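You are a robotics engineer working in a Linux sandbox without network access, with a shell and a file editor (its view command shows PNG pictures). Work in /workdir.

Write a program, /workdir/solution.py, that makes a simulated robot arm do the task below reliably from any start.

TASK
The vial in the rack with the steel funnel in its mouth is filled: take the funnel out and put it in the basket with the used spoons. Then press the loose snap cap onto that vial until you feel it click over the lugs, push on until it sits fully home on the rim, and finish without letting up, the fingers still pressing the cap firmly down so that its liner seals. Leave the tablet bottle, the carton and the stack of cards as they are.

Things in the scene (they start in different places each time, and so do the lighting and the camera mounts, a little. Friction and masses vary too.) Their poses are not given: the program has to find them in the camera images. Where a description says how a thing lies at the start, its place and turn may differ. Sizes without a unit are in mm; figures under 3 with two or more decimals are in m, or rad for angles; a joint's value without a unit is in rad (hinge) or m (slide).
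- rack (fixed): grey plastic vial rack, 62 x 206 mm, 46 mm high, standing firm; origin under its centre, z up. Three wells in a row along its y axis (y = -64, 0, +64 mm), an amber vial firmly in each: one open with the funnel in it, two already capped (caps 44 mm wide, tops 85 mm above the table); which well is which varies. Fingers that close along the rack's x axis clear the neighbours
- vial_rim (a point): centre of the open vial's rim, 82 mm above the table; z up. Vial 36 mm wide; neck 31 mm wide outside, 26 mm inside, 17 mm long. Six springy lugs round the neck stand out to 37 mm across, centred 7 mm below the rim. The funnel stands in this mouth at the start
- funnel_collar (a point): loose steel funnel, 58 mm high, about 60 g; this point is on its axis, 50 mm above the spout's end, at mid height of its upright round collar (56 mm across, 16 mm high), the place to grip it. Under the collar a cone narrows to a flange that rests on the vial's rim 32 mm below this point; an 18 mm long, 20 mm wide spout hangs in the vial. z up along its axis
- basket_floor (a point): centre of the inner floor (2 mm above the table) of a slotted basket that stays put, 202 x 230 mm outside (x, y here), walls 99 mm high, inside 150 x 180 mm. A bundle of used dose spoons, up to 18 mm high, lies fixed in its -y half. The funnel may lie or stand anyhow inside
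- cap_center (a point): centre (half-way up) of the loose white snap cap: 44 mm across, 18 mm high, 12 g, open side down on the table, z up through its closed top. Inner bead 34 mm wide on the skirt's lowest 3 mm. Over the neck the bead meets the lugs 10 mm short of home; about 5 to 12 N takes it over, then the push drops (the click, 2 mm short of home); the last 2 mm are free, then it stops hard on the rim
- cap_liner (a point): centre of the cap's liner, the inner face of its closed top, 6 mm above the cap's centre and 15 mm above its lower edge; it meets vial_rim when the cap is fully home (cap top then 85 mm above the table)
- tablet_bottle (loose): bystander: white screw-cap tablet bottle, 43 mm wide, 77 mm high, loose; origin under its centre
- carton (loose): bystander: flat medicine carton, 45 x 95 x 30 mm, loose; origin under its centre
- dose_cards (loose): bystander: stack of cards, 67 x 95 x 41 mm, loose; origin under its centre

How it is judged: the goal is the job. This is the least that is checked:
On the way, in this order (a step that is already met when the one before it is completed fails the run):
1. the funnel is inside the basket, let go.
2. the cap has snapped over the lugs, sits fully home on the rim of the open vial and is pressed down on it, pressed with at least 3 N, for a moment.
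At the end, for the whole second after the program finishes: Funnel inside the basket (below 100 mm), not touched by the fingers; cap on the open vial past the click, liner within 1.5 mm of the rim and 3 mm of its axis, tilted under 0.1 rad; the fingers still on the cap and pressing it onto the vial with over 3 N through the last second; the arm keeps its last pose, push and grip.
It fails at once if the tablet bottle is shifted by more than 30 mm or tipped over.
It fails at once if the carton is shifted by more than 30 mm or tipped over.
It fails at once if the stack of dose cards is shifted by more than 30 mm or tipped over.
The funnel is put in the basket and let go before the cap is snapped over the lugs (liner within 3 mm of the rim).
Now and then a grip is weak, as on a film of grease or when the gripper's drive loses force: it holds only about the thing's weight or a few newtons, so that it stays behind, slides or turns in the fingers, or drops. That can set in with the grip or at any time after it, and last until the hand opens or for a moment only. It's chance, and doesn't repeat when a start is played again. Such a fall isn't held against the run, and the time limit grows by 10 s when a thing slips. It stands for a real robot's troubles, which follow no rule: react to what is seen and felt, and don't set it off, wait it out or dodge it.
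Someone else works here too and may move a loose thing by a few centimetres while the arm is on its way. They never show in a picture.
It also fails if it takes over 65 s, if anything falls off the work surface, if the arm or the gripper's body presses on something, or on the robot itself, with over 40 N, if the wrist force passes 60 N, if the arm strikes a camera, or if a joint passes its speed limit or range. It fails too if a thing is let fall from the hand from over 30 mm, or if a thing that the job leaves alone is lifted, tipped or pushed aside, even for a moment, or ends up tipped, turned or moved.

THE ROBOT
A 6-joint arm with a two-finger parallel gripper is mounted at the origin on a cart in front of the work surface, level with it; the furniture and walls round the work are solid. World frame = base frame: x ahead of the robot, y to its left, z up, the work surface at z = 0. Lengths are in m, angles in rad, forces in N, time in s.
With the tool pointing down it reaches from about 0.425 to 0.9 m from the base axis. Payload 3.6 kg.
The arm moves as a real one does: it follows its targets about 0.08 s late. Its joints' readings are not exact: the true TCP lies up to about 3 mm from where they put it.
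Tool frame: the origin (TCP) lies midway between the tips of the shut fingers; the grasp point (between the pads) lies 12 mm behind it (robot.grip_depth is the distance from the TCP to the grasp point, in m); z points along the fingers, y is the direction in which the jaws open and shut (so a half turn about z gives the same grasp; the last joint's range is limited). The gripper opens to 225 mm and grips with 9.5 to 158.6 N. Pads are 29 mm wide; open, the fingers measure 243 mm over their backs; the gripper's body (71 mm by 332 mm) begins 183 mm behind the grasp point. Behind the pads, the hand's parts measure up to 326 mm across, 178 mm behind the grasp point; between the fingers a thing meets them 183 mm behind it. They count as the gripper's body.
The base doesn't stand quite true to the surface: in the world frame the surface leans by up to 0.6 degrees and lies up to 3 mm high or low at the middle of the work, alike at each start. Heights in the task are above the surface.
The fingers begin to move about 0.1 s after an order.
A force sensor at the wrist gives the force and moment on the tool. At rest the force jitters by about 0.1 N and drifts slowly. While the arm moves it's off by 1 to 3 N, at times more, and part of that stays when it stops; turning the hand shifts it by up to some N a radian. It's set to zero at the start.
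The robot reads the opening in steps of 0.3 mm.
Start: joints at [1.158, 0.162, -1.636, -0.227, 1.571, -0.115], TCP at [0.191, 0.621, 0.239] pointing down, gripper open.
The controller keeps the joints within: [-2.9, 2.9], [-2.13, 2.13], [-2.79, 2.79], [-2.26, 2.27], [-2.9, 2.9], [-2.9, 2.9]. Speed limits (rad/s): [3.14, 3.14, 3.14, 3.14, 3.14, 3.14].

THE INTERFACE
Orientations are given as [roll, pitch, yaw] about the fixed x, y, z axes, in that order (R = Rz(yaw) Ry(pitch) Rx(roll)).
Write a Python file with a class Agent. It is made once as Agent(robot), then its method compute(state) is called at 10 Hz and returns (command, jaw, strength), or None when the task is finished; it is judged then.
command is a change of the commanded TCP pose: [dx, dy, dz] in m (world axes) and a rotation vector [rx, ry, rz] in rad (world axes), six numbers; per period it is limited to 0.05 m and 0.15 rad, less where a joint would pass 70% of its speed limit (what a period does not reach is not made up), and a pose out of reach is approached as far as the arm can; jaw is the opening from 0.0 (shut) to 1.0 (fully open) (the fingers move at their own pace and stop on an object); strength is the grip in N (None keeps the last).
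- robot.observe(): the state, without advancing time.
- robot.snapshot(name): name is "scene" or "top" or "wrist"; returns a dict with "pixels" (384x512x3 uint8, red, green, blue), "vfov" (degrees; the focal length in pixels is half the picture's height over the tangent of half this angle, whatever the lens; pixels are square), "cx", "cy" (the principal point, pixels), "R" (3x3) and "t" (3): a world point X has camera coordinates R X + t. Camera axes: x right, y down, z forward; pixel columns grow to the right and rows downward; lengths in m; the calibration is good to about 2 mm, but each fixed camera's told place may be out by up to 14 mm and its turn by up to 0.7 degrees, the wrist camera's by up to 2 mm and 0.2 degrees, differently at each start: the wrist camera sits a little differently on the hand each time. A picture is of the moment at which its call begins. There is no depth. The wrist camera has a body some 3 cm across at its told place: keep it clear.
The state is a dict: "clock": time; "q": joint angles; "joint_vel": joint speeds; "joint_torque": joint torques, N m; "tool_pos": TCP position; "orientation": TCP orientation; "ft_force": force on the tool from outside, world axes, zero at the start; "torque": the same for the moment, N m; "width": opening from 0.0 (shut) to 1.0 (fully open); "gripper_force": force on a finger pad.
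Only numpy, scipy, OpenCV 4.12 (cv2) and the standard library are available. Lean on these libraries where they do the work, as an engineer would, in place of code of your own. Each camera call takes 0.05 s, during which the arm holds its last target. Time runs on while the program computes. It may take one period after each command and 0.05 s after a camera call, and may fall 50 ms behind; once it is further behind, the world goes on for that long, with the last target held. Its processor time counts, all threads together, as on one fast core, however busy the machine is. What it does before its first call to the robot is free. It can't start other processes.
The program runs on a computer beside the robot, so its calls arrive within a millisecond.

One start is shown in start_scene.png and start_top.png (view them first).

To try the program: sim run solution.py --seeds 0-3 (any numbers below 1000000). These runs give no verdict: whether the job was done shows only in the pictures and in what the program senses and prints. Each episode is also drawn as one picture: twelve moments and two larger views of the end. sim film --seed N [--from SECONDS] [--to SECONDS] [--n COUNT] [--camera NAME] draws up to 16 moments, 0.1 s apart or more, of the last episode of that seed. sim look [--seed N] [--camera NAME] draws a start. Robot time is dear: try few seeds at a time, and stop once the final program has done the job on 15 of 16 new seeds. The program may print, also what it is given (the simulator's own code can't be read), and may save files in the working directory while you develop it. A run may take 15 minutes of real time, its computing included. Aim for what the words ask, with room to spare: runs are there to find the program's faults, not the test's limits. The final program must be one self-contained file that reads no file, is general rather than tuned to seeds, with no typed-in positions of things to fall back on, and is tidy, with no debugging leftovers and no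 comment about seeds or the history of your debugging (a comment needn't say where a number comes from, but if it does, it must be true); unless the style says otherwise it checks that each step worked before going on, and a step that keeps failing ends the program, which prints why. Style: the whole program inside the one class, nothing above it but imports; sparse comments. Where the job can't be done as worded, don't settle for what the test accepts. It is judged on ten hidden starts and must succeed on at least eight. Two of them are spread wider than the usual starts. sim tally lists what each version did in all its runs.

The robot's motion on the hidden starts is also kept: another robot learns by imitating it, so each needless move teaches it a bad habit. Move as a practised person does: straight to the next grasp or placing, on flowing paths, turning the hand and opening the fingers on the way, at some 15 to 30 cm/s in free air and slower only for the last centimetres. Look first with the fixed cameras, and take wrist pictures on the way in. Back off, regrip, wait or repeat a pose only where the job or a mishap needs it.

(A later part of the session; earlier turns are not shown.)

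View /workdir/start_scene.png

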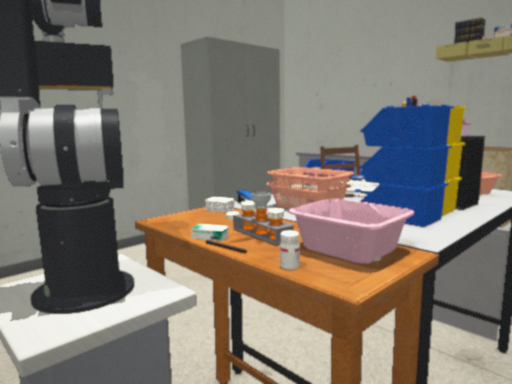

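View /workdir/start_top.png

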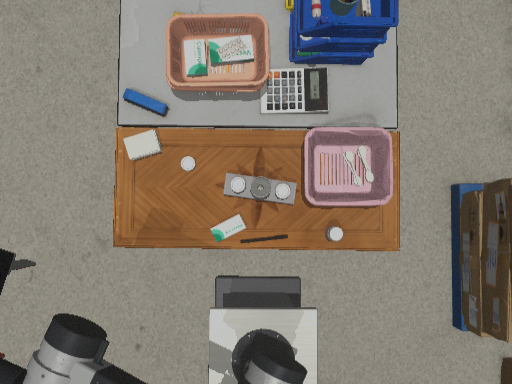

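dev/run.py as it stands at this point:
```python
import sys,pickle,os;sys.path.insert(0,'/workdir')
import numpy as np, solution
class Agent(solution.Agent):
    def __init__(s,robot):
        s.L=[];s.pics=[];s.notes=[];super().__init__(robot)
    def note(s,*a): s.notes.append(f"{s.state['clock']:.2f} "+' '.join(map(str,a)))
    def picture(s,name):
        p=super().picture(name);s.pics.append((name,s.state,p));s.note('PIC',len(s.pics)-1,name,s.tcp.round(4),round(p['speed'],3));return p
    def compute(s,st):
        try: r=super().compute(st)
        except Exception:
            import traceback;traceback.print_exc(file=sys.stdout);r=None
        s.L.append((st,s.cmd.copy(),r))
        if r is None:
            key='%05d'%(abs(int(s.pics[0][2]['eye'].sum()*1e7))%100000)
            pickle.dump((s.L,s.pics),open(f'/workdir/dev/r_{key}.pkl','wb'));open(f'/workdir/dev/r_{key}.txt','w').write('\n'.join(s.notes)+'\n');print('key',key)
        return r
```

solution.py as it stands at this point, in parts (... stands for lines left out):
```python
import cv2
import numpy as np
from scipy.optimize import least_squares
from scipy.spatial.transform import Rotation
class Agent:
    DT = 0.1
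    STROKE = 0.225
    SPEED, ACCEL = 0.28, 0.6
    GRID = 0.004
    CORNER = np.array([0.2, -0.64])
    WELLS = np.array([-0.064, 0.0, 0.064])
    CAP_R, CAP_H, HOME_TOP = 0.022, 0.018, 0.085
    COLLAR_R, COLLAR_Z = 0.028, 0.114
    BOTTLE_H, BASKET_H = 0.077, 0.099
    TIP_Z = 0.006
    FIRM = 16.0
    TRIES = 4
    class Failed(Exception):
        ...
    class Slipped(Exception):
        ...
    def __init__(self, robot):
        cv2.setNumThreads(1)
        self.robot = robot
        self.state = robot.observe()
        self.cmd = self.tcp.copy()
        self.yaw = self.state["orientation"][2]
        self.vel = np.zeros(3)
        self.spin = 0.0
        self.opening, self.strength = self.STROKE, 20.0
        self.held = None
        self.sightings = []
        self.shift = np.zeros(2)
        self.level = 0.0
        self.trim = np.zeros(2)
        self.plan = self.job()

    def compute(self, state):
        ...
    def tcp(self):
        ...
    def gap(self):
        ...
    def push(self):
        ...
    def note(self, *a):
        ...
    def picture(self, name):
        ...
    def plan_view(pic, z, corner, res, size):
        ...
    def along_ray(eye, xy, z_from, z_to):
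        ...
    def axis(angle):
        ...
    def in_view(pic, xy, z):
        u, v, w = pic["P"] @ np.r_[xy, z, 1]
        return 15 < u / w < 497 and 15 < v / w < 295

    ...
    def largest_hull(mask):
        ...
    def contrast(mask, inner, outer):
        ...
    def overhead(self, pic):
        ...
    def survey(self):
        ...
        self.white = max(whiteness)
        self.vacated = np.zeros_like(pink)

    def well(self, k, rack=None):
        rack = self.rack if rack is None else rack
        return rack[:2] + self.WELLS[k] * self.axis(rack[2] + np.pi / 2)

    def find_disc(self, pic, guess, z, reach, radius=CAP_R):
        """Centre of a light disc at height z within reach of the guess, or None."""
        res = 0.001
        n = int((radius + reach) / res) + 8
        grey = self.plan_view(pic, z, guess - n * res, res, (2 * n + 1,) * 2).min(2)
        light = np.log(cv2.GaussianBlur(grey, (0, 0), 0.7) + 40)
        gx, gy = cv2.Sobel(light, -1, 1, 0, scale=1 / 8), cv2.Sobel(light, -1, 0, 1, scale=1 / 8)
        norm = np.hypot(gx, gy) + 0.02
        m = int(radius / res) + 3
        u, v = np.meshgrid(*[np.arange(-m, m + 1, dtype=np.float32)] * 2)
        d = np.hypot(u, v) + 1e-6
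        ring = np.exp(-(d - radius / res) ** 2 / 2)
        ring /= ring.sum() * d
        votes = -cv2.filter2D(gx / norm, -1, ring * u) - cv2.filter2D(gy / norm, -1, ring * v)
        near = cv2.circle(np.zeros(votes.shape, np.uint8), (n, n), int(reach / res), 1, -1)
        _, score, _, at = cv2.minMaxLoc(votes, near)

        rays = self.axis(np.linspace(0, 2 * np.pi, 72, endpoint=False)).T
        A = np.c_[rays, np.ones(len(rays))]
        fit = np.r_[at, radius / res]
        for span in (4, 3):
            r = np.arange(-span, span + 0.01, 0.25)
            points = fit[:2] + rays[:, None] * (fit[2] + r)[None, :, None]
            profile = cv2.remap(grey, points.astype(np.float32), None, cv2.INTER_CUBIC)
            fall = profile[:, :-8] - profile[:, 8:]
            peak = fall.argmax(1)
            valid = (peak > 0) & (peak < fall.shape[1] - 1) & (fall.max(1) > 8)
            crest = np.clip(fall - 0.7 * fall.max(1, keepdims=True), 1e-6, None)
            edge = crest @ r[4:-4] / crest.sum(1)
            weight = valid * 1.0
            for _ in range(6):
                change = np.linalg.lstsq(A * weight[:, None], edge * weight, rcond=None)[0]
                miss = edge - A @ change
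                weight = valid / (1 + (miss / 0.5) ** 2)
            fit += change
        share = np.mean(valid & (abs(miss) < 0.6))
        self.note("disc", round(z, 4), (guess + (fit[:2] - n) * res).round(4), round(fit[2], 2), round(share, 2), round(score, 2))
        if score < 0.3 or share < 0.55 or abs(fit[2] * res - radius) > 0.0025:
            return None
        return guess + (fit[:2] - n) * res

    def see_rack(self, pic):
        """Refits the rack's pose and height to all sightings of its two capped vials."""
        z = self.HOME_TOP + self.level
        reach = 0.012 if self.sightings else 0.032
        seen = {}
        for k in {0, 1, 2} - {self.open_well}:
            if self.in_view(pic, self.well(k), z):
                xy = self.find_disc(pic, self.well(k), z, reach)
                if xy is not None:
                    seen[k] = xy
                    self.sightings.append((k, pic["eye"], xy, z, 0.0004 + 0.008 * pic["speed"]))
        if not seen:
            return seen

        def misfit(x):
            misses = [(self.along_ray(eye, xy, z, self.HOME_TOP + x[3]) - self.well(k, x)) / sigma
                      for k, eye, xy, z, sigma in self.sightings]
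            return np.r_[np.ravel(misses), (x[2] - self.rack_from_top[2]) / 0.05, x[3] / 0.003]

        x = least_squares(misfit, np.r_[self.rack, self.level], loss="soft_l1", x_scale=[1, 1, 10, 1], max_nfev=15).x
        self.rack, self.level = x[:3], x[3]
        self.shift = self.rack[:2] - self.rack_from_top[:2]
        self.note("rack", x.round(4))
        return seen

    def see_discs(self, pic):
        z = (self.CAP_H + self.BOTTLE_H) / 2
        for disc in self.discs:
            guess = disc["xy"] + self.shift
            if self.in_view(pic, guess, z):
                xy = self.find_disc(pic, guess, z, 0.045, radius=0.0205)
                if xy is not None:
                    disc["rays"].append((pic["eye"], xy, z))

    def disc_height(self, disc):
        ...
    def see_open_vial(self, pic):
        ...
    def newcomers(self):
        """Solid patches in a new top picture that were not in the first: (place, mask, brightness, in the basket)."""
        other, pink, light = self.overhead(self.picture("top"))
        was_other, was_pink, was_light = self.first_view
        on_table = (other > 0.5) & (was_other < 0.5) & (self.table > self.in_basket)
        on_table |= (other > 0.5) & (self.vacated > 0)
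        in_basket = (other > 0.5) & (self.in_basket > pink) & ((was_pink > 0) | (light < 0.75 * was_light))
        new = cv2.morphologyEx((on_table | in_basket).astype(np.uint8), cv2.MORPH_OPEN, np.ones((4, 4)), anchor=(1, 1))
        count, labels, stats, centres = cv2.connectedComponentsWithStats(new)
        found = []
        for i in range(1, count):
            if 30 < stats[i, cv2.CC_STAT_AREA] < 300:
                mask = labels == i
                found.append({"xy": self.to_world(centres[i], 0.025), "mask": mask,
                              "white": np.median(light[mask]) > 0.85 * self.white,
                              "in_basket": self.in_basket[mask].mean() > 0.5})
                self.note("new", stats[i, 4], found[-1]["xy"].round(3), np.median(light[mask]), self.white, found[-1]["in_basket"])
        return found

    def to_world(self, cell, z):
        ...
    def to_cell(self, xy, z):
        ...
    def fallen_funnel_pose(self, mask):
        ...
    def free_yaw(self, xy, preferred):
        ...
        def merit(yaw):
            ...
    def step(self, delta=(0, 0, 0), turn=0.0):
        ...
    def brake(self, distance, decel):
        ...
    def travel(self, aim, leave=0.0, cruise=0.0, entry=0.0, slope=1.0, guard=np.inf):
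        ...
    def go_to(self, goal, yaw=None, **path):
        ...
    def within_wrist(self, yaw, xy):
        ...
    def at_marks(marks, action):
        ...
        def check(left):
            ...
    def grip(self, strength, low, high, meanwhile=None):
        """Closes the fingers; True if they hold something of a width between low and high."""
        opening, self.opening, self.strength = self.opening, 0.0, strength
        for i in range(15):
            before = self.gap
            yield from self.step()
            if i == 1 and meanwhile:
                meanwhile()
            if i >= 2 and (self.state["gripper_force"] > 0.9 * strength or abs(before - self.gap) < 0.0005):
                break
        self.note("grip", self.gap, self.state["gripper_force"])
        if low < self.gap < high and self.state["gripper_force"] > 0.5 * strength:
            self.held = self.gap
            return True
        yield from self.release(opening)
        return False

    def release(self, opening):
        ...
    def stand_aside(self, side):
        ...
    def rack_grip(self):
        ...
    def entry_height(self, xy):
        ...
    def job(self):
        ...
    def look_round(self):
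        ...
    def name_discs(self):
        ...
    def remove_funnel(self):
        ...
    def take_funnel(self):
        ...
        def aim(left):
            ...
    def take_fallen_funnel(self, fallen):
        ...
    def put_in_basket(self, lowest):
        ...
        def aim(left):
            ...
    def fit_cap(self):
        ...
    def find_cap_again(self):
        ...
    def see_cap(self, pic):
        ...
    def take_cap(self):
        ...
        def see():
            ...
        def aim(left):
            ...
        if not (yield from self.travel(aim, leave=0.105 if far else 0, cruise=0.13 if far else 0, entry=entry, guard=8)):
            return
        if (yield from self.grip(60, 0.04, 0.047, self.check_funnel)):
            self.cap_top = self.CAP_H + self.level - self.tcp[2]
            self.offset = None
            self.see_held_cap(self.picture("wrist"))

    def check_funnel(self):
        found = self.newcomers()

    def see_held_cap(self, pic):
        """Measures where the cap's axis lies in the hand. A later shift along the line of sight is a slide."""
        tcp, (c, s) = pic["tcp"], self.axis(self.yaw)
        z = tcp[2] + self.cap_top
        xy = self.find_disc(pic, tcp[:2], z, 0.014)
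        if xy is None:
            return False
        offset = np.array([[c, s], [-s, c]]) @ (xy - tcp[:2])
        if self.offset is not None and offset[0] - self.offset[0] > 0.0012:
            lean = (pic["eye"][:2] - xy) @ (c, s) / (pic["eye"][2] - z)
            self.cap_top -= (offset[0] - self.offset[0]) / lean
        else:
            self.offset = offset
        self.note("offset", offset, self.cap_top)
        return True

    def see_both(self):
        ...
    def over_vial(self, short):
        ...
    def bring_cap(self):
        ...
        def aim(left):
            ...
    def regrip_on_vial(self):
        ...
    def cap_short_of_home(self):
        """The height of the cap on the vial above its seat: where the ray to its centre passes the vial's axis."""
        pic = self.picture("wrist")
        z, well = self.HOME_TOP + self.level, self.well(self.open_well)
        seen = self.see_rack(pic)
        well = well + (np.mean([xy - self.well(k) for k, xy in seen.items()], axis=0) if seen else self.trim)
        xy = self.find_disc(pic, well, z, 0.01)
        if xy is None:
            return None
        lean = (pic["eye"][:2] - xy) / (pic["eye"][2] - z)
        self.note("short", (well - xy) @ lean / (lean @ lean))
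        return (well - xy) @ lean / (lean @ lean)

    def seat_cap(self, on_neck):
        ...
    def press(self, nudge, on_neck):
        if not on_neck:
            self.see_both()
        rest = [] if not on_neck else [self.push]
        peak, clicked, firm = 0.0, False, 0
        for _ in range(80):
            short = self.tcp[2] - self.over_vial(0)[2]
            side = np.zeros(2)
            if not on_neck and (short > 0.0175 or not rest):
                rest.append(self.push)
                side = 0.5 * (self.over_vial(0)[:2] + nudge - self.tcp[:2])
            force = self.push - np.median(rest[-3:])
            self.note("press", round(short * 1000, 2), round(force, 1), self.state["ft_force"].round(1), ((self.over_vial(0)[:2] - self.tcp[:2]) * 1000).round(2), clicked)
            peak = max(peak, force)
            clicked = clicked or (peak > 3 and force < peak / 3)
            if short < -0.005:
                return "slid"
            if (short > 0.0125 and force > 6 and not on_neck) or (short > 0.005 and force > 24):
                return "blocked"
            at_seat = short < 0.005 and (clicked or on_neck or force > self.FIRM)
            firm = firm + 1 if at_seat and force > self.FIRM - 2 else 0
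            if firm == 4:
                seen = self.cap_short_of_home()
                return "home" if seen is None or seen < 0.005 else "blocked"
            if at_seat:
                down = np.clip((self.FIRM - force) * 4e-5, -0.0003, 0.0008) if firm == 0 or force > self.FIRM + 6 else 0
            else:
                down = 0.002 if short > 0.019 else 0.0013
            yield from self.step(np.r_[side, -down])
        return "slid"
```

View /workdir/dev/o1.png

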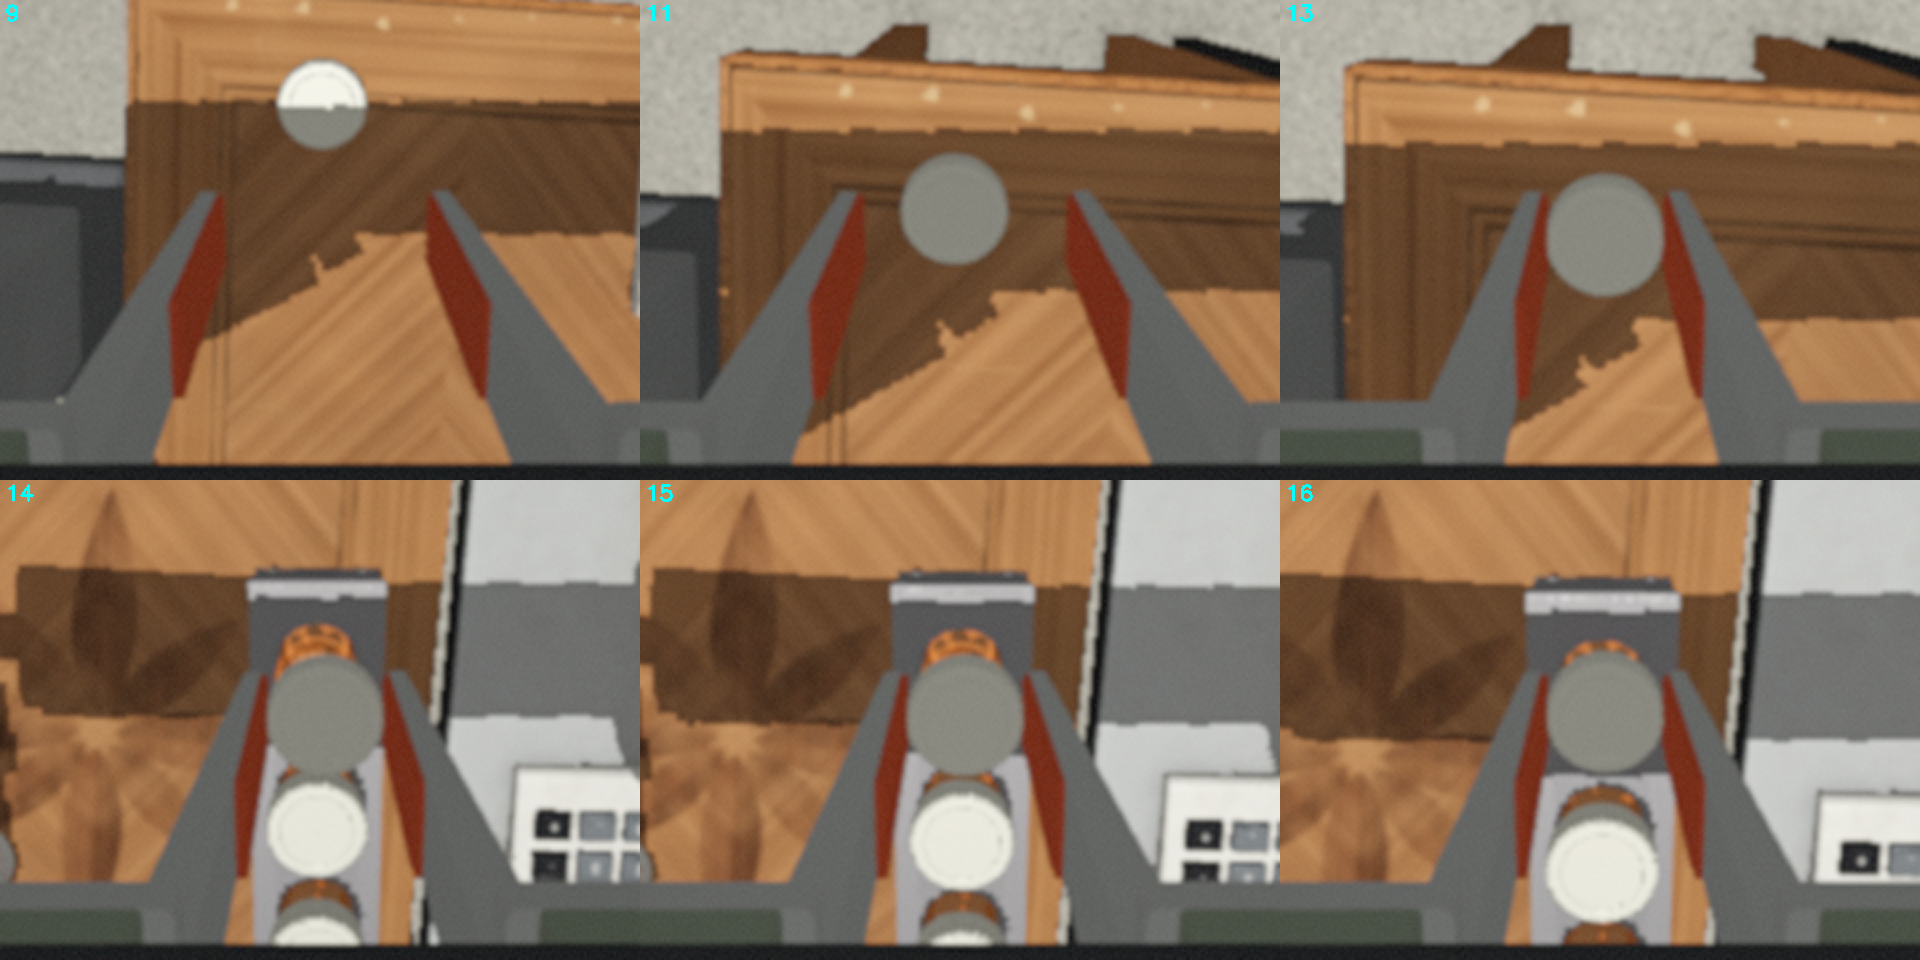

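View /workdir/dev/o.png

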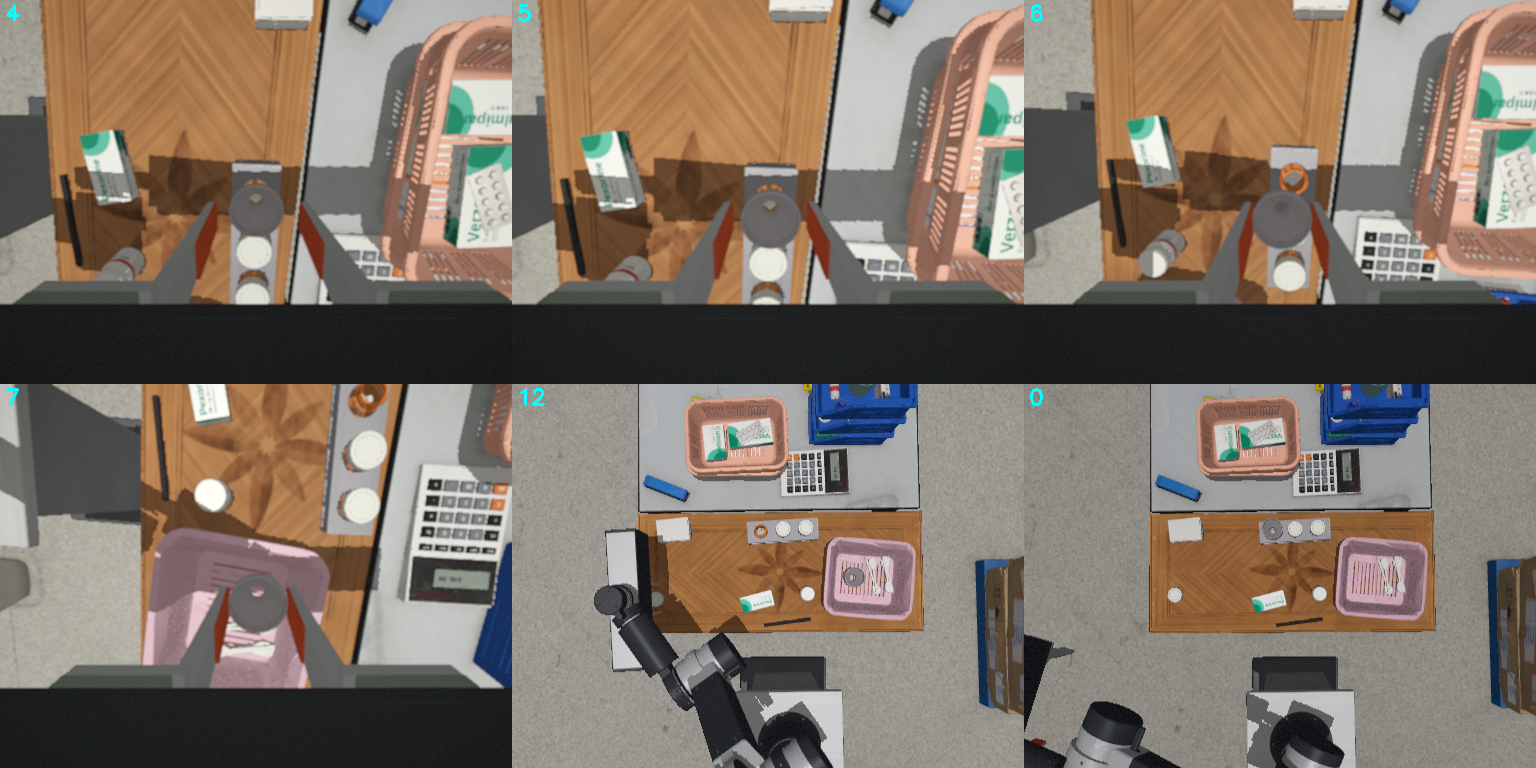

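```bash
cd /workdir; python3 - <<'E'
s=open('solution.py').read()
s=s.replace('''        rays = self.axis(np.linspace(0, 2 * np.pi, 72, endpoint=False)).T
''','''        # On the camera's side the skirt shows and can merge with the top, so only the far outline is fitted.
        lean = (pic["eye"][:2] - guess - (np.array(at) - n) * res) / (pic["eye"][2] - z)
        rays = self.axis(np.linspace(0, 2 * np.pi, 96, endpoint=False)).T
        rays = rays[rays @ lean < 0.06]
''')
s=s.replace("fall = profile[:, :-8] - profile[:, 8:]","fall = profile[:, :-8] - profile[:, 8:]\n            fall = np.maximum(fall, -0.6 * fall)")
s=s.replace("share < 0.55","share < 0.6")
s=s.replace("return 15 < u / w < 497 and 15 < v / w < 295","return 20 < u / w < 492 and 20 < v / w < 282")
s=s.replace('''            if self.in_view(pic, guess, z):
                xy = self.find_disc(pic, guess, z, 0.045''','''            if self.in_view(pic, guess, self.BOTTLE_H):
                xy = self.find_disc(pic, guess, z, 0.045''')
open('solution.py','w').write(s)
E
cat > dev/replay.py <<'E'
import sys,pickle,glob;sys.path.insert(0,'/workdir')
import numpy as np,solution,cv2
np.set_printoptions(precision=4,suppress=True,linewidth=180)
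class R:
    grip_depth=.0115
    def observe(s): return {'tool_pos':np.zeros(3),'orientation':[0,0,0]}
class A(solution.Agent):
    v=False
    def picture(s,n): return s.cur
    def note(s,*a):
        if s.v: print('   ',*a)
if __name__=='__main__':
  for k in sys.argv[1:]:
    L,pics=pickle.load(open(f'/workdir/dev/r_{k}.pkl','rb'));a=A(R());a.cur=pics[0][2];a.survey();print('==',k,a.open_well)
    for i,(n,st,p) in enumerate(pics):
        a.cur=p;a.v=False
        if n=='top':
            if i: a.v=True;a.newcomers()
            continue
        seen=a.see_rack(p)
        if i<8:a.see_discs(p)
        print(i,round(p['speed'],2),{k:(v*1000).round(1) for k,v in seen.items()},a.rack,round(a.level,4))
        if abs(st['width']*225-43)<2:
            a.v=True;xy=a.find_disc(p,p['tcp'][:2],p['tcp'][2]+.0113,.014);print('    held',None if xy is None else (xy-p['tcp'][:2])*1000)
    print([(len(d['rays']),round(a.disc_height(d),3)) for d in a.discs])
E
python3 dev/replay.py 48429 40113 18281 89223
python3 - <<'E'
import pickle,cv2,numpy as np
L,pics=pickle.load(open('/workdir/dev/r_89223.pkl','rb'))
cv2.imwrite('/workdir/dev/o.png',np.hstack([cv2.resize(pics[i][2]['rgb'][120:240,300:420,::-1],None,fx=5,fy=5) for i in (0,12)]))
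print(pics[12][2]['rgb'][175,330:370])
E
```

View /workdir/dev/o.png

```text
== 48429 1
1 0.28 {} [0.584  0.152  0.2618] 0.0
2 0.28 {2: array([575.9, 193.2])} [0.5924 0.1313 0.2618] 0.0
3 0.2 {0: array([609.9,  71.1])} [0.5929 0.1323 0.2695] -0.0
4 0.0 {0: array([609.8,  71.3]), 2: array([575.1, 195.6])} [0.5923 0.1341 0.2725] 0.0023
5 0.0 {0: array([609.4,  72.5]), 2: array([574.9, 196. ])} [0.5922 0.1342 0.2724] 0.0025
6 0.18 {2: array([574.9, 195.7])} [0.5922 0.1342 0.2724] 0.0024
7 0.15 {} [0.5922 0.1342 0.2724] 0.0024
8 0.28 {} [0.5922 0.1342 0.2724] 0.0024
9 0.15 {} [0.5922 0.1342 0.2724] 0.0024
10 0.01 {} [0.5922 0.1342 0.2724] 0.0024
11 0.0 {} [0.5922 0.1342 0.2724] 0.0024
    new 157 [ 0.533 -0.252] 116.0 173.0 True
13 0.0 {} [0.5922 0.1342 0.2724] 0.0024
    disc 0.0197 [0.4592 0.2733] 21.64 0.98 0.85
    held [-0.4615 -0.7235]
14 0.02 {0: array([609.6,  72.6]), 2: array([575. , 195.9])} [0.5922 0.1342 0.2726] 0.0025
    disc 0.1283 [0.5911 0.1352] 21.45 0.91 0.7
    held [-0.5809 -0.6698]
15 0.0 {0: array([609.4,  72.8]), 2: array([575., 196.])} [0.5922 0.1343 0.2726] 0.0024
    disc 0.1158 [0.5938 0.1342] 21.42 0.89 0.74
    held [-0.6458 -0.7164]
16 0.0 {0: array([609.3,  72.7]), 2: array([574.9, 196.1])} [0.5922 0.1343 0.2725] 0.0024
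    disc 0.0867 [0.5929 0.1352] 21.46 0.87 0.79
    held [-0.6391 -0.7482]
[(1, 0.048), (6, np.float64(0.019))]
== 40113 0
1 0.28 {2: array([541.2, 168.1])} [ 0.5247  0.1063 -0.2618] 0.0
2 0.28 {2: array([540.5, 168.9])} [ 0.5242  0.1068 -0.2618] 0.0002
3 0.2 {1: array([524.6, 107. ]), 2: array([539.8, 169.1])} [ 0.5243  0.107  -0.2536] 0.0006
4 0.0 {1: array([524.4, 107.9]), 2: array([539.8, 170.1])} [ 0.5244  0.1079 -0.2437] 0.0014
5 0.0 {1: array([524.3, 107.9]), 2: array([539.7, 170.1])} [ 0.5244  0.1079 -0.2437] 0.0015
6 0.18 {1: array([524.6, 107.2]), 2: array([540.1, 169.4])} [ 0.5244  0.1079 -0.2437] 0.0015
7 0.19 {1: array([524.7, 106.4])} [ 0.5244  0.1079 -0.2435] 0.0013
8 0.28 {1: array([524.7, 108.5]), 2: array([539.9, 170.8])} [ 0.5244  0.1079 -0.2435] 0.0012
9 0.18 {2: array([539.9, 171. ])} [ 0.5244  0.1079 -0.2435] 0.0009
10 0.06 {} [ 0.5244  0.1079 -0.2435] 0.0009
11 0.0 {} [ 0.5244  0.1079 -0.2435] 0.0009
    new 191 [ 0.551 -0.153] 127.0 196.0 True
13 0.0 {} [ 0.5244  0.1079 -0.2435] 0.0009
    disc 0.0177 [0.5525 0.2876] 21.42 0.96 0.88
    held [ 1.2643 -1.6942]
14 0.0 {1: array([524.3, 108. ]), 2: array([539.8, 170.1])} [ 0.5244  0.1079 -0.2436] 0.0009
    disc 0.1215 [0.5088 0.0455] 21.43 0.92 0.88
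    held [ 1.1629 -1.9376]
15 0.0 {1: array([524.3, 107.9]), 2: array([539.7, 170.1])} [ 0.5243  0.1079 -0.2437] 0.001
    disc 0.1113 [0.509  0.0455] 21.42 0.94 0.88
    held [ 1.2172 -1.9308]
16 0.0 {1: array([524.2, 108. ]), 2: array([539.7, 170.2])} [ 0.5243  0.108  -0.2436] 0.0011
    disc 0.0833 [0.5102 0.0453] 21.4 0.94 0.86
    held [ 1.2115 -1.7284]
[(1, 0.048), (2, np.float64(0.019))]
== 18281 2
1 0.28 {} [ 0.62   -0.004   0.0873] 0.0
2 0.28 {} [ 0.62   -0.004   0.0873] 0.0
3 0.22 {} [ 0.62   -0.004   0.0873] 0.0
4 0.0 {1: array([620.9,   9.9])} [0.6209 0.0099 0.0873] -0.0
5 0.0 {1: array([621. ,   9.8])} [0.6209 0.01   0.0873] 0.0002
6 0.18 {0: array([624.2, -54.6])} [0.6209 0.01   0.0594] 0.0003
7 0.19 {0: array([625.1, -52.8]), 1: array([621.,  11.])} [0.6209 0.0105 0.0596] 0.0013
8 0.28 {} [0.6209 0.0105 0.0596] 0.0013
9 0.15 {} [0.6209 0.0105 0.0596] 0.0013
10 0.01 {} [0.6209 0.0105 0.0596] 0.0013
11 0.0 {} [0.6209 0.0105 0.0596] 0.0013
    new 119 [ 0.479 -0.206] 126.0 201.0 True
13 0.0 {} [0.6209 0.0105 0.0596] 0.0013
    disc 0.0186 [0.4276 0.387 ] 21.94 1.0 0.82
    held [ 0.8486 -1.8737]
14 0.0 {1: array([620.9,  10.4])} [0.6209 0.0105 0.0595] 0.0014
    disc 0.1234 [0.6204 0.0744] 21.93 0.72 0.54
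    held [ 0.7816 -1.1771]
15 0.0 {1: array([621.1,   9.6])} [0.6209 0.0105 0.0581] 0.0016
    disc 0.1121 [0.6184 0.074 ] 21.94 0.81 0.58
    held [ 0.8346 -1.3832]
16 0.0 {1: array([621.1,  10.5])} [0.621  0.0105 0.0578] 0.0016
    disc 0.0858 [0.6185 0.074 ] 21.86 0.78 0.75
    held [ 0.7064 -0.355 ]
[(2, np.float64(0.077)), (2, np.float64(0.018))]
== 89223 1
1 0.28 {} [ 0.572   0.112  -0.2618] 0.0
2 0.28 {2: array([600.6, 170.4])} [ 0.584   0.1086 -0.2618] 0.0
3 0.22 {0: array([569.3,  46.8]), 2: array([600.1, 170.3])} [ 0.5848  0.1084 -0.2482] -0.0001
4 0.0 {0: array([568.9,  46. ]), 2: array([600.3, 170.1])} [ 0.5846  0.1081 -0.2479] -0.0001
5 0.0 {0: array([568.8,  46.2]), 2: array([600.2, 170.3])} [ 0.5845  0.1082 -0.2478] -0.0002
6 0.18 {2: array([600.2, 170.1])} [ 0.5845  0.1082 -0.2478] -0.0002
7 0.18 {} [ 0.5845  0.1082 -0.2478] -0.0002
8 0.28 {0: array([568.6,  46.8]), 2: array([599.9, 170.2])} [ 0.5845  0.1082 -0.2478] -0.0002
9 0.17 {2: array([600.3, 170.4])} [ 0.5845  0.1082 -0.2478] -0.0002
10 0.04 {2: array([600.8, 170.6])} [ 0.5846  0.1082 -0.2481] 0.0
11 0.0 {2: array([600.9, 170.8])} [ 0.5846  0.1084 -0.2485] 0.0004
13 0.0 {2: array([600.6, 171.1])} [ 0.5847  0.1085 -0.2487] 0.0004
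    disc 0.0171 [0.4486 0.2009] 21.8 1.0 0.87
    held [ 0.6688 -0.7385]
14 0.0 {0: array([568.9,  46.5]), 2: array([600.3, 170.4])} [ 0.5847  0.1085 -0.2487] 0.0003
    disc 0.1219 [0.5875 0.1097] 21.78 1.0 0.82
    held [ 0.7311 -0.3354]
15 0.0 {0: array([568.8,  46.5]), 2: array([600.2, 170.4])} [ 0.5846  0.1085 -0.2488] 0.0003
    disc 0.1108 [0.5857 0.1089] 21.71 1.0 0.83
    held [ 0.7348 -0.631 ]
16 0.0 {0: array([568.9,  46.7]), 2: array([600.3, 170.4])} [ 0.5846  0.1084 -0.2488] 0.0002
    disc 0.0843 [0.5858 0.1083] 21.78 1.0 0.83
    held [ 0.7245 -0.4901]
[(1, 0.048), (5, np.float64(0.018))]
[[190 183 194]
 [186 170 169]
 [149 107  73]
 [192 184 194]
 [189 165 174]
 [137 108 114]
 [113 111 114]
 [135 131 137]
 [124 119 123]
 [123 120 124]
 [131 127 131]
 [135 114 120]
 [184 176 185]
 [182 163 163]
 [162 138 127]
 [128 106 112]
 [ 70  68  72]
 [122 119 123]
 [129 123 129]
 [131 127 131]
 [130 126 130]
 [131 128 132]
 [130 126 130]
 [129 127 129]
 [138 136 139]
 [ 64  64  64]
 [155 149 154]
 [190 181 190]
 [190 181 189]
 [168 137 126]
 [164 160 163]
 [189 193 195]
 [181 179 184]
 [141 133 133]
 [190 192 195]
 [190 187 193]
 [190 180 188]
 [160 109  67]
 [165 155 165]
 [191 182 191]]
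```

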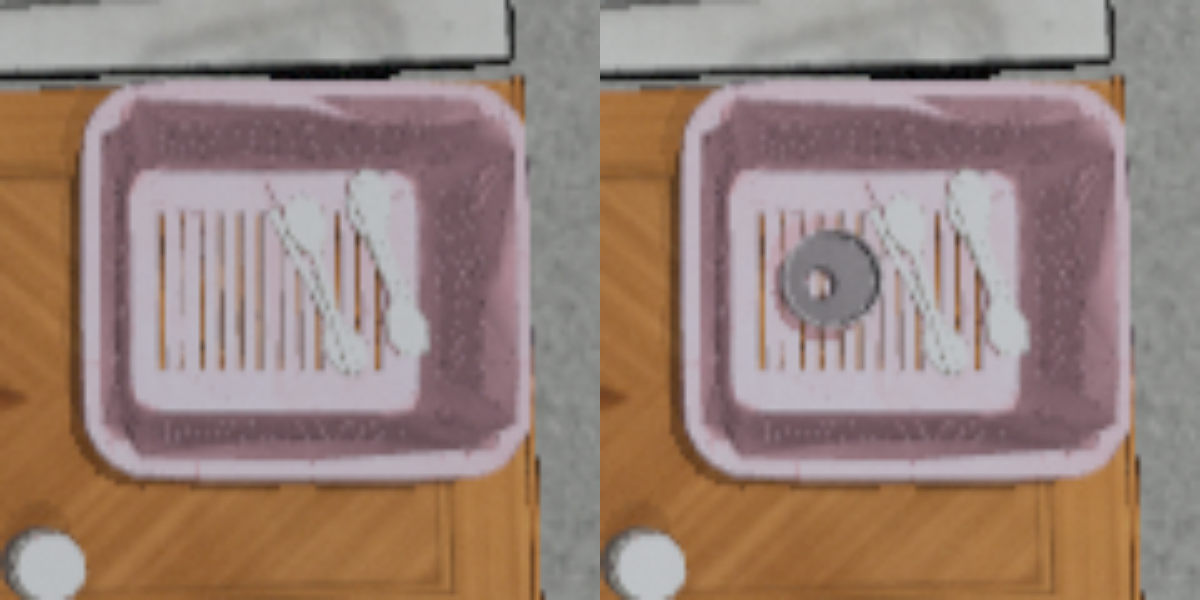

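```bash
cd /workdir; python3 - <<'E'
s=open('solution.py').read()
a=s.index("        # On the camera's side the skirt"); b=s.index('        self.note("disc"')
s=s[:a]+'''        # On the camera's side the skirt shows and can merge with the top, so the far outline is fitted first.
        lean = (pic["eye"][:2] - guess - (np.array(at) - n) * res) / (pic["eye"][2] - z)
        rays = self.axis(np.linspace(0, 2 * np.pi, 96, endpoint=False)).T
        far, clear_of_skirt = rays @ lean < 0.06, rays @ lean > 0.16
        A = np.c_[rays, np.ones(len(rays))]
        fit = np.r_[at, radius / res]
        for span, tolerance in ((4, 0.0), (3, 1.0)):
            r = np.arange(-span, span + 0.01, 0.25)
            points = fit[:2] + rays[:, None] * (fit[2] + r)[None, :, None]
            profile = cv2.remap(grey, points.astype(np.float32), None, cv2.INTER_CUBIC)
            fall = profile[:, :-8] - profile[:, 8:]
            fall[far] = np.maximum(fall[far], -0.6 * fall[far])
            peak = fall.argmax(1)
            crest = np.clip(fall - 0.7 * fall.max(1, keepdims=True), 1e-6, None)
            edge = crest @ r[4:-4] / crest.sum(1)
            valid = (peak > 0) & (peak < fall.shape[1] - 1) & (fall.max(1) > np.where(far, 8, 20))
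            valid &= far | (clear_of_skirt & (abs(edge) < tolerance))
            weight = valid * 1.0
            for _ in range(6):
                change = np.linalg.lstsq(A * weight[:, None], edge * weight, rcond=None)[0]
                miss = edge - A @ change
                weight = valid / (1 + (miss / 0.5) ** 2)
            fit += change
        share = np.mean((valid & (abs(miss) < 0.6))[far])
'''+s[b:]
a=s.index("        on_table = (other"); b=s.index("        count, labels")
s=s[:a]+'''        darker = light < 0.8 * cv2.morphologyEx(was_light, cv2.MORPH_CLOSE, np.ones((3, 3)))
        on_table = ((was_other < 0.5) | (self.vacated > 0)) & (self.table > self.in_basket)
        in_basket = (self.in_basket > pink) & ((was_pink > 0) | darker)
        new = ((other > 0.5) & (on_table | in_basket)).astype(np.uint8)
        new = cv2.morphologyEx(cv2.medianBlur(new, 3), cv2.MORPH_OPEN, np.ones((3, 3)))
'''+s[b:]
s=s.replace("if 30 < stats","if 45 < stats")
s=s.replace('''                side = 0.5 * (self.over_vial(0)[:2] + nudge - self.tcp[:2])
''','''                side = self.over_vial(0)[:2] + nudge - self.cmd[:2]
''')
s=s.replace('''        self.note("grip", self.gap''','''        if np.linalg.norm(self.cmd[:2] - self.tcp[:2]) > 0.002:
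            self.cmd[:2] = self.tcp[:2]
        self.note("grip", self.cmd - self.tcp, self.gap''')
open('solution.py','w').write(s)
E
python3 dev/replay.py 48429 40113 18281 89223 | grep -E "==|held|new|^1[4-6]|^\["
```

```text
== 48429 1
    new 172 [ 0.537 -0.249] 113.5 173.0 True
    held [-0.4764 -0.6769]
14 0.02 {0: array([609.5,  72.7]), 2: array([575. , 195.8])} [0.5922 0.1341 0.2728] 0.0016
    held [-0.5522 -0.7301]
15 0.0 {0: array([609.4,  72.8]), 2: array([575. , 195.9])} [0.5922 0.1342 0.2727] 0.0015
    held [-0.6524 -0.6863]
16 0.0 {0: array([609.4,  72.5]), 2: array([574.9, 196. ])} [0.5922 0.1342 0.2725] 0.0015
    held [-0.6453 -0.6717]
[(1, 0.048), (6, np.float64(0.019))]
== 40113 0
    new 209 [ 0.555 -0.151] 131.0 196.0 True
    held [ 1.2726 -1.3478]
14 0.0 {1: array([524.3, 108. ]), 2: array([539.8, 170.1])} [ 0.5243  0.1079 -0.2438] 0.0007
    held [ 1.0678 -1.4679]
15 0.0 {1: array([524.3, 107.9]), 2: array([539.8, 170.2])} [ 0.5243  0.108  -0.2438] 0.0009
    held [ 1.0732 -1.5054]
16 0.0 {1: array([524.2, 108. ]), 2: array([539.7, 170.2])} [ 0.5243  0.108  -0.2437] 0.001
    held [ 1.1537 -1.371 ]
[(1, 0.048), (2, np.float64(0.019))]
== 18281 2
    new 148 [ 0.484 -0.198] 124.0 201.0 True
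    held [ 0.8486 -1.8737]
14 0.0 {1: array([620.9,  10.9])} [0.6209 0.0105 0.06  ] 0.0007
    held [ 0.7818 -1.1545]
15 0.0 {1: array([621. ,   9.6])} [0.6209 0.0105 0.0587] 0.001
    held [ 0.8346 -1.3832]
16 0.0 {1: array([621. ,  10.5])} [0.6209 0.0105 0.0583] 0.001
    held [ 0.7064 -0.355 ]
[(2, np.float64(0.078)), (2, np.float64(0.019))]
== 89223 1
    new 180 [ 0.558 -0.219] 124.0 186.0 True
    held [ 0.6188 -0.9444]
14 0.0 {0: array([568.9,  46.5]), 2: array([600.3, 170.3])} [ 0.5846  0.1084 -0.249 ] -0.0002
    held [ 0.6526 -0.5557]
15 0.0 {0: array([568.8,  46.6]), 2: array([600.2, 170.3])} [ 0.5846  0.1084 -0.2491] -0.0003
    held [ 0.5765 -0.9683]
16 0.0 {0: array([568.9,  46.6]), 2: array([600.3, 170.3])} [ 0.5846  0.1084 -0.2491] -0.0004
    held [ 0.603  -0.8118]
[(1, 0.048), (5, np.float64(0.017))]
```

```bash
cd /workdir; cat > dev/edges.py <<'E'
from replay import *
import inspect,textwrap
src=textwrap.dedent(inspect.getsource(solution.Agent.find_disc)).replace('radius=CAP_R','radius=.022').replace('        fit += change','        DBG.append((grey,fit[:2]+rays*(fit[2]+edge)[:,None],valid,fit+change));fit += change')
DBG=[];exec(src);A.find_disc=find_disc
L,pics=pickle.load(open('r_18281.pkl','rb'));a=A(R());a.v=True;rows=[]
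for i in (14,15,16):
    p=pics[i][2];DBG.clear()
    a.find_disc(p,np.array([.621,.0105]),.086,.012);a.find_disc(p,p['tcp'][:2],p['tcp'][2]+.0113,.012)
    r=[]
    for g,pts,v,f in DBG:
        im=cv2.cvtColor(cv2.resize(g,None,fx=5,fy=5,interpolation=cv2.INTER_CUBIC).clip(0,255).astype(np.uint8),cv2.COLOR_GRAY2BGR)
        cv2.circle(im,tuple((f[:2]*5+2).astype(int)),int(f[2]*5),(255,0,0),1)
        for q,ok in zip(pts,v): cv2.circle(im,tuple((q*5+2).astype(int)),2,(0,255,0) if ok else (0,0,255),-1)
        r.append(im)
    rows.append(np.hstack(r))
cv2.imwrite('o.png',np.vstack(rows))
E
cd dev; python3 edges.py
```

View /workdir/dev/o.png

```text
    disc 0.086 [0.6209 0.0106] 21.17 0.76 0.74
    disc 0.1234 [0.6204 0.0744] 21.94 0.72 0.54
    disc 0.086 [0.6211 0.0098] 20.76 0.88 0.74
    disc 0.1121 [0.6184 0.074 ] 21.94 0.81 0.58
    disc 0.086 [0.621  0.0105] 21.18 0.98 0.74
    disc 0.0858 [0.6185 0.074 ] 21.86 0.78 0.75
```

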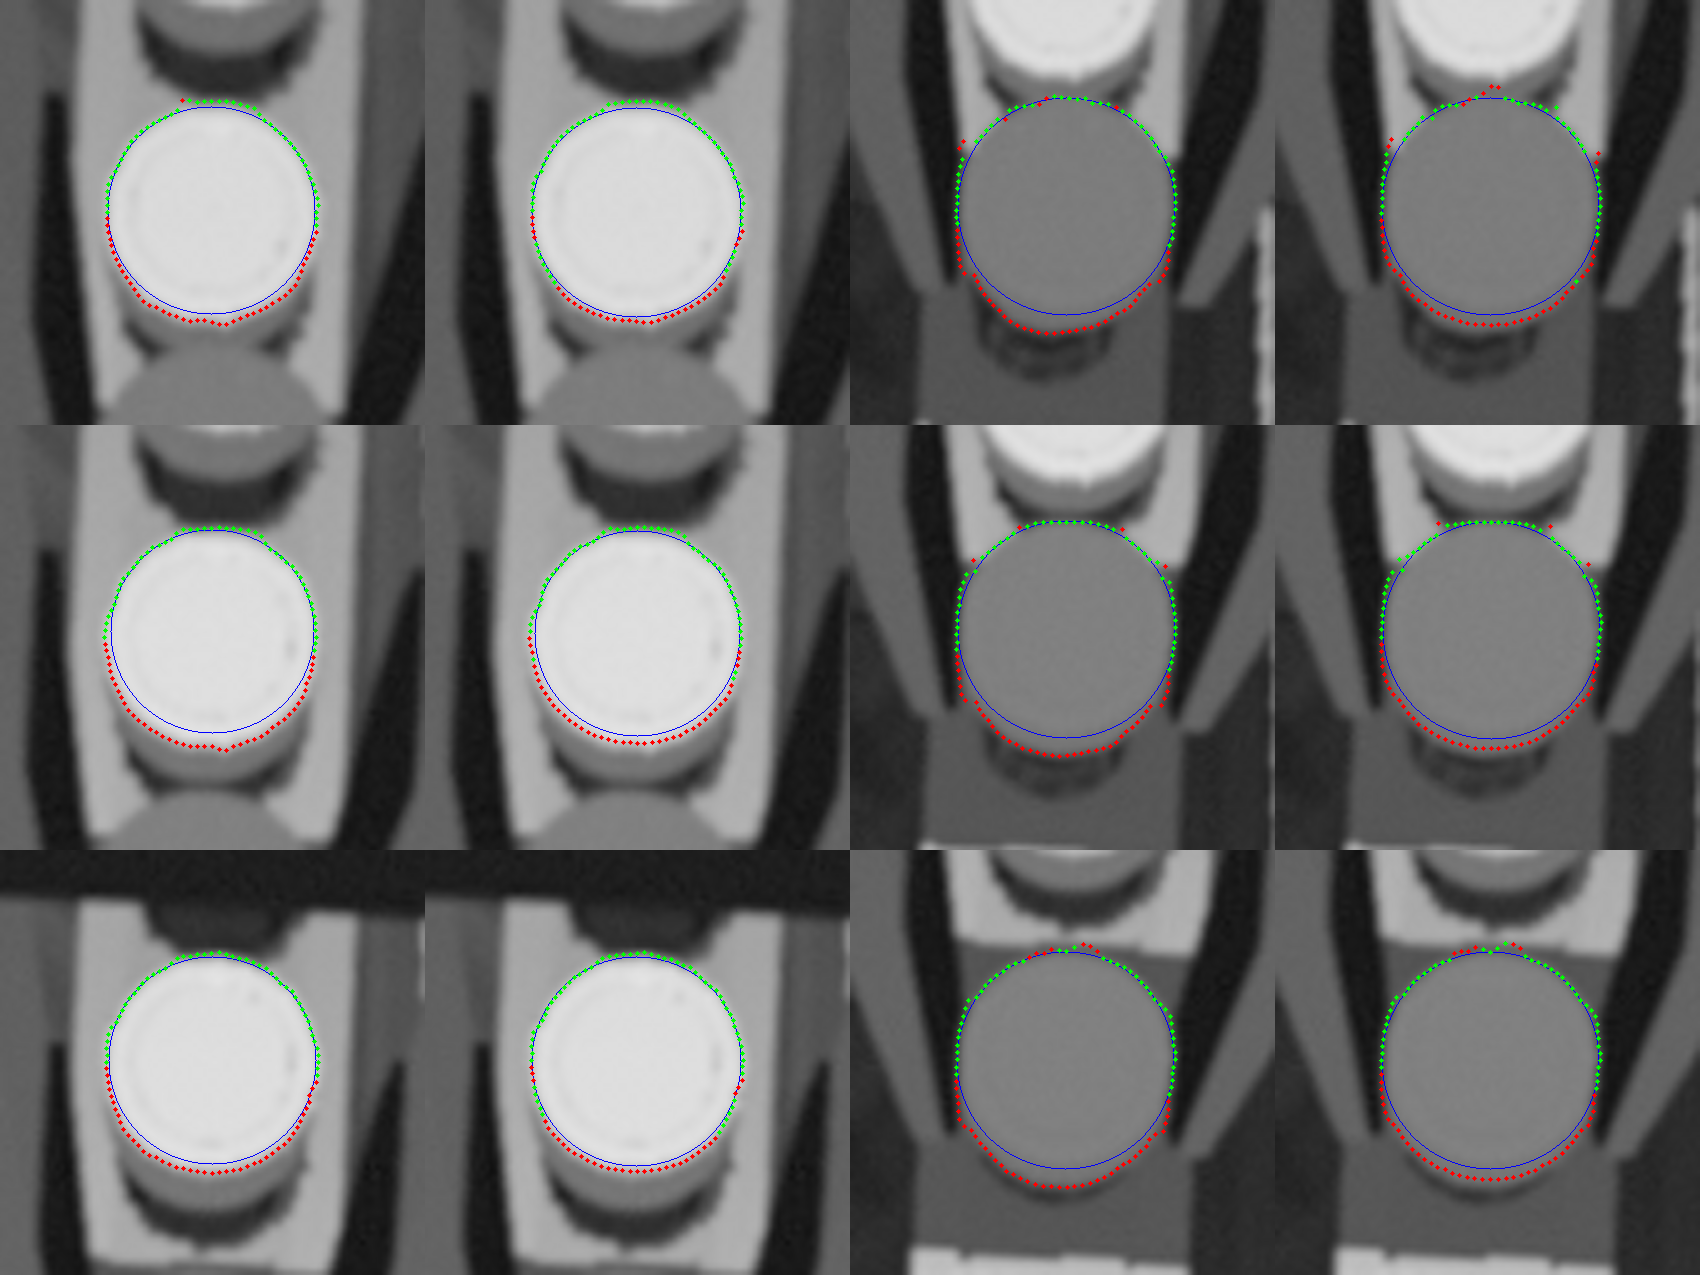

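```bash
cd /workdir; python3 - <<'E'
s=open('solution.py').read()
a=s.index("        # On the camera's side the skirt"); b=s.index('    def see_rack')
s=s[:a]+'''        if score < 0.3:
            return None

        rays = self.axis(np.linspace(0, 2 * np.pi, 72, endpoint=False)).T
        far = rays @ (pic["eye"][:2] - guess - (np.array(at) - n) * res) < 0.06 * (pic["eye"][2] - z)
        fit, on_edge = self.fit_outline(grey, np.r_[at, radius / res], rays)
        share = on_edge[far].mean()
        if fit[2] * res > radius + 0.0003:
            # In shadow the skirt merges with the top on the camera's side; the far outline is still true.
            fit, on_edge = self.fit_outline(grey, np.r_[at, radius / res], rays[far])
            share = on_edge.mean()
        self.note("disc", round(z, 4), (guess + (fit[:2] - n) * res).round(4), round(fit[2], 2), round(share, 2), round(score, 2), len(on_edge))
        if share < 0.55 or abs(fit[2] * res - radius) > 0.0025:
            return None
        return guess + (fit[:2] - n) * res

    @staticmethod
    def fit_outline(grey, circle, rays):
        """Fits a circle to the steepest fall in brightness along each ray; also says which rays agree."""
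        A = np.c_[rays, np.ones(len(rays))]
        for span in (4, 3):
            r = np.arange(-span, span + 0.01, 0.25)
            points = circle[:2] + rays[:, None] * (circle[2] + r)[None, :, None]
            profile = cv2.remap(grey, points.astype(np.float32), None, cv2.INTER_CUBIC)
            fall = profile[:, :-8] - profile[:, 8:]
            peak = fall.argmax(1)
            valid = (peak > 0) & (peak < fall.shape[1] - 1) & (fall.max(1) > 8)
            crest = np.clip(fall - 0.7 * fall.max(1, keepdims=True), 1e-6, None)
            edge = crest @ r[4:-4] / crest.sum(1)
            weight = valid * 1.0
            for _ in range(6):
                change = np.linalg.lstsq(A * weight[:, None], edge * weight, rcond=None)[0]
                miss = edge - A @ change
                weight = valid / (1 + (miss / 0.5) ** 2)
            circle = circle + change
        return circle, valid & (abs(miss) < 0.6)

'''+s[b:]
s=s.replace('''        if self.offset is not None and offset[0] - self.offset[0] > 0.0012:
            lean = (pic["eye"][:2] - xy) @ (c, s) / (pic["eye"][2] - z)
            self.cap_top -= (offset[0] - self.offset[0]) / lean
        else:
            self.offset = offset
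''','''        if self.offset is None:
            self.offset = offset
        elif abs(offset[0] - self.offset[0]) > 0.0013:
            lean = (pic["eye"][:2] - xy) @ (c, s) / (pic["eye"][2] - z)
            self.cap_top -= (offset[0] - self.offset[0]) / lean
''').replace('''        if xy is None:
            return False
        offset =''','''        if xy is None:
            return
        offset =''').replace('''self.cap_top)
        return True
''','''self.cap_top)
''')
s=s.replace('''    def check_funnel(self):
        found = self.newcomers()
''','''    def check_funnel(self):
        if not self.funnel_seen:
            self.funnel_seen = any(thing["in_basket"] for thing in self.newcomers())
            self.note("funnel seen", self.funnel_seen)
''').replace('''        self.trim = np.zeros(2)
        self.plan''','''        self.trim = np.zeros(2)
        self.funnel_seen = False
        self.plan''')
open('solution.py','w').write(s)
E
python3 dev/replay.py 48429 40113 18281 89223 | grep -E "==|held|new|^1[4-6]|^\["; sim run dev/run.py --seeds 5-12
```

```text
== 48429 1
    new 172 [ 0.537 -0.249] 113.5 173.0 True
    held [-0.466  -0.7333]
14 0.02 {0: array([609.4,  72.8]), 2: array([575. , 195.9])} [0.5922 0.1342 0.2724] 0.0016
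    held [-0.5868 -0.7209]
15 0.0 {0: array([609.4,  72.8]), 2: array([575. , 195.9])} [0.5922 0.1342 0.2724] 0.0014
    held [-0.6929 -0.531 ]
16 0.0 {0: array([609.4,  72.8]), 2: array([575., 196.])} [0.5922 0.1342 0.2725] 0.0013
    held [-0.7578 -0.6334]
[(1, 0.048), (6, np.float64(0.019))]
== 40113 0
    new 209 [ 0.555 -0.151] 131.0 196.0 True
    held [ 1.1572 -1.203 ]
14 0.0 {1: array([524.3, 108. ]), 2: array([539.8, 169.9])} [ 0.5243  0.1079 -0.2446] -0.0005
    held [ 1.0281 -1.3202]
15 0.0 {1: array([524.3, 108. ]), 2: array([539.8, 170. ])} [ 0.5243  0.1079 -0.2447] -0.0006
    held [ 0.9887 -1.335 ]
16 0.0 {1: array([524.2, 108. ]), 2: array([539.7, 170. ])} [ 0.5243  0.1079 -0.2447] -0.0007
    held [ 1.0325 -1.2804]
[(1, 0.048), (2, np.float64(0.019))]
== 18281 2
    new 148 [ 0.484 -0.198] 124.0 201.0 True
    held [ 0.8374 -1.8487]
14 0.0 {1: array([620.9,  10.9])} [0.6209 0.0105 0.0537] 0.0004
    held [ 0.7933 -1.1519]
15 0.0 {1: array([621. ,  10.8])} [0.6209 0.0105 0.0537] 0.0002
    held [ 0.8036 -1.4737]
16 0.0 {1: array([621. ,  10.8])} [0.6209 0.0104 0.0542] -0.0001
    held [ 0.6606 -0.0619]
[(2, np.float64(0.078)), (2, np.float64(0.019))]
== 89223 1
    new 180 [ 0.558 -0.219] 124.0 186.0 True
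    held [ 0.6463 -0.8582]
14 0.0 {0: array([568.8,  46.2]), 2: array([600.3, 170.1])} [ 0.5845  0.1082 -0.2486] -0.0009
    held [ 0.4675 -0.7804]
15 0.0 {0: array([568.7,  46.2]), 2: array([600.2, 170.1])} [ 0.5845  0.1082 -0.2488] -0.001
    held [ 0.5919 -0.9139]
16 0.0 {0: array([568.8,  46.3]), 2: array([600.3, 170.1])} [ 0.5845  0.1082 -0.2489] -0.001
    held [ 0.4713 -0.8563]
[(1, 0.048), (5, np.float64(0.017))]
seed 5: ran (23.18 s, 0.08 s of it while the program computed)
  peaks (forces smoothed over 0.04 s; joint_speed as a share of its limit): {'wrist_N': 53.65, 'joint_speed': 0.51}
  printed:
    The cap did not go over the neck
    The cap did not go over the neck
    The cap did not go over the neck
    The cap did not go over the neck
    The cap did not go over the neck
    The cap did not go over the neck
    The cap did not go over the neck
    Stopped: the cap does not go over the vial's neck
    key 63608
seed 6: ran (18.76 s, 0.11 s of it while the program computed)
  peaks (forces smoothed over 0.04 s; joint_speed as a share of its limit): {'wrist_N': 16.85, 'joint_speed': 0.46}
  printed:
    key 03729
seed 7: ran (16.92 s, 0.07 s of it while the program computed)
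  peaks (forces smoothed over 0.04 s; joint_speed as a share of its limit): {'wrist_N': 23.05, 'joint_speed': 0.29}
  printed:
    key 76726
seed 8: ran (17.31 s, 0.06 s of it while the program computed)
  peaks (forces smoothed over 0.04 s; joint_speed as a share of its limit): {'wrist_N': 18.94, 'joint_speed': 0.38}; upsets: ['cap was moved 16 mm at 8.8 s']
  printed:
    key 74063
seed 9: ran (17.32 s, 0.07 s of it while the program computed)
  peaks (forces smoothed over 0.04 s; joint_speed as a share of its limit): {'wrist_N': 20.09, 'joint_speed': 0.38}; upsets: ['cap was moved 22 mm at 9.0 s']
  printed:
    key 10279
seed 10: ran (17.82 s, 0.07 s of it while the program computed)
  peaks (forces smoothed over 0.04 s; joint_speed as a share of its limit): {'wrist_N': 23.6, 'joint_speed': 0.26}
  printed:
    key 76037
seed 11: ran (17.67 s, 0.12 s of it while the program computed)
  peaks (forces smoothed over 0.04 s; joint_speed as a share of its limit): {'wrist_N': 17.17, 'joint_speed': 0.35}
  printed:
    key 72897
seed 12: ran (17.52 s, 0.07 s of it while the program computed)
  peaks (forces smoothed over 0.04 s; joint_speed as a share of its limit): {'wrist_N': 19.2, 'joint_speed': 0.48}
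  printed:
    key 46500
seed 5 drawn, picture: /workdir/pics/film_27_5.png
seed 6 drawn, picture: /workdir/pics/film_27_6.png
seed 7 drawn, picture: /workdir/pics/film_27_7.png
seed 8 drawn, picture: /workdir/pics/film_27_8.png
seed 9 drawn, picture: /workdir/pics/film_27_9.png
seed 10 drawn, picture: /workdir/pics/film_27_10.png
seed 11 drawn, picture: /workdir/pics/film_27_11.png
seed 12 drawn, picture: /workdir/pics/film_27_12.png
8 run
```

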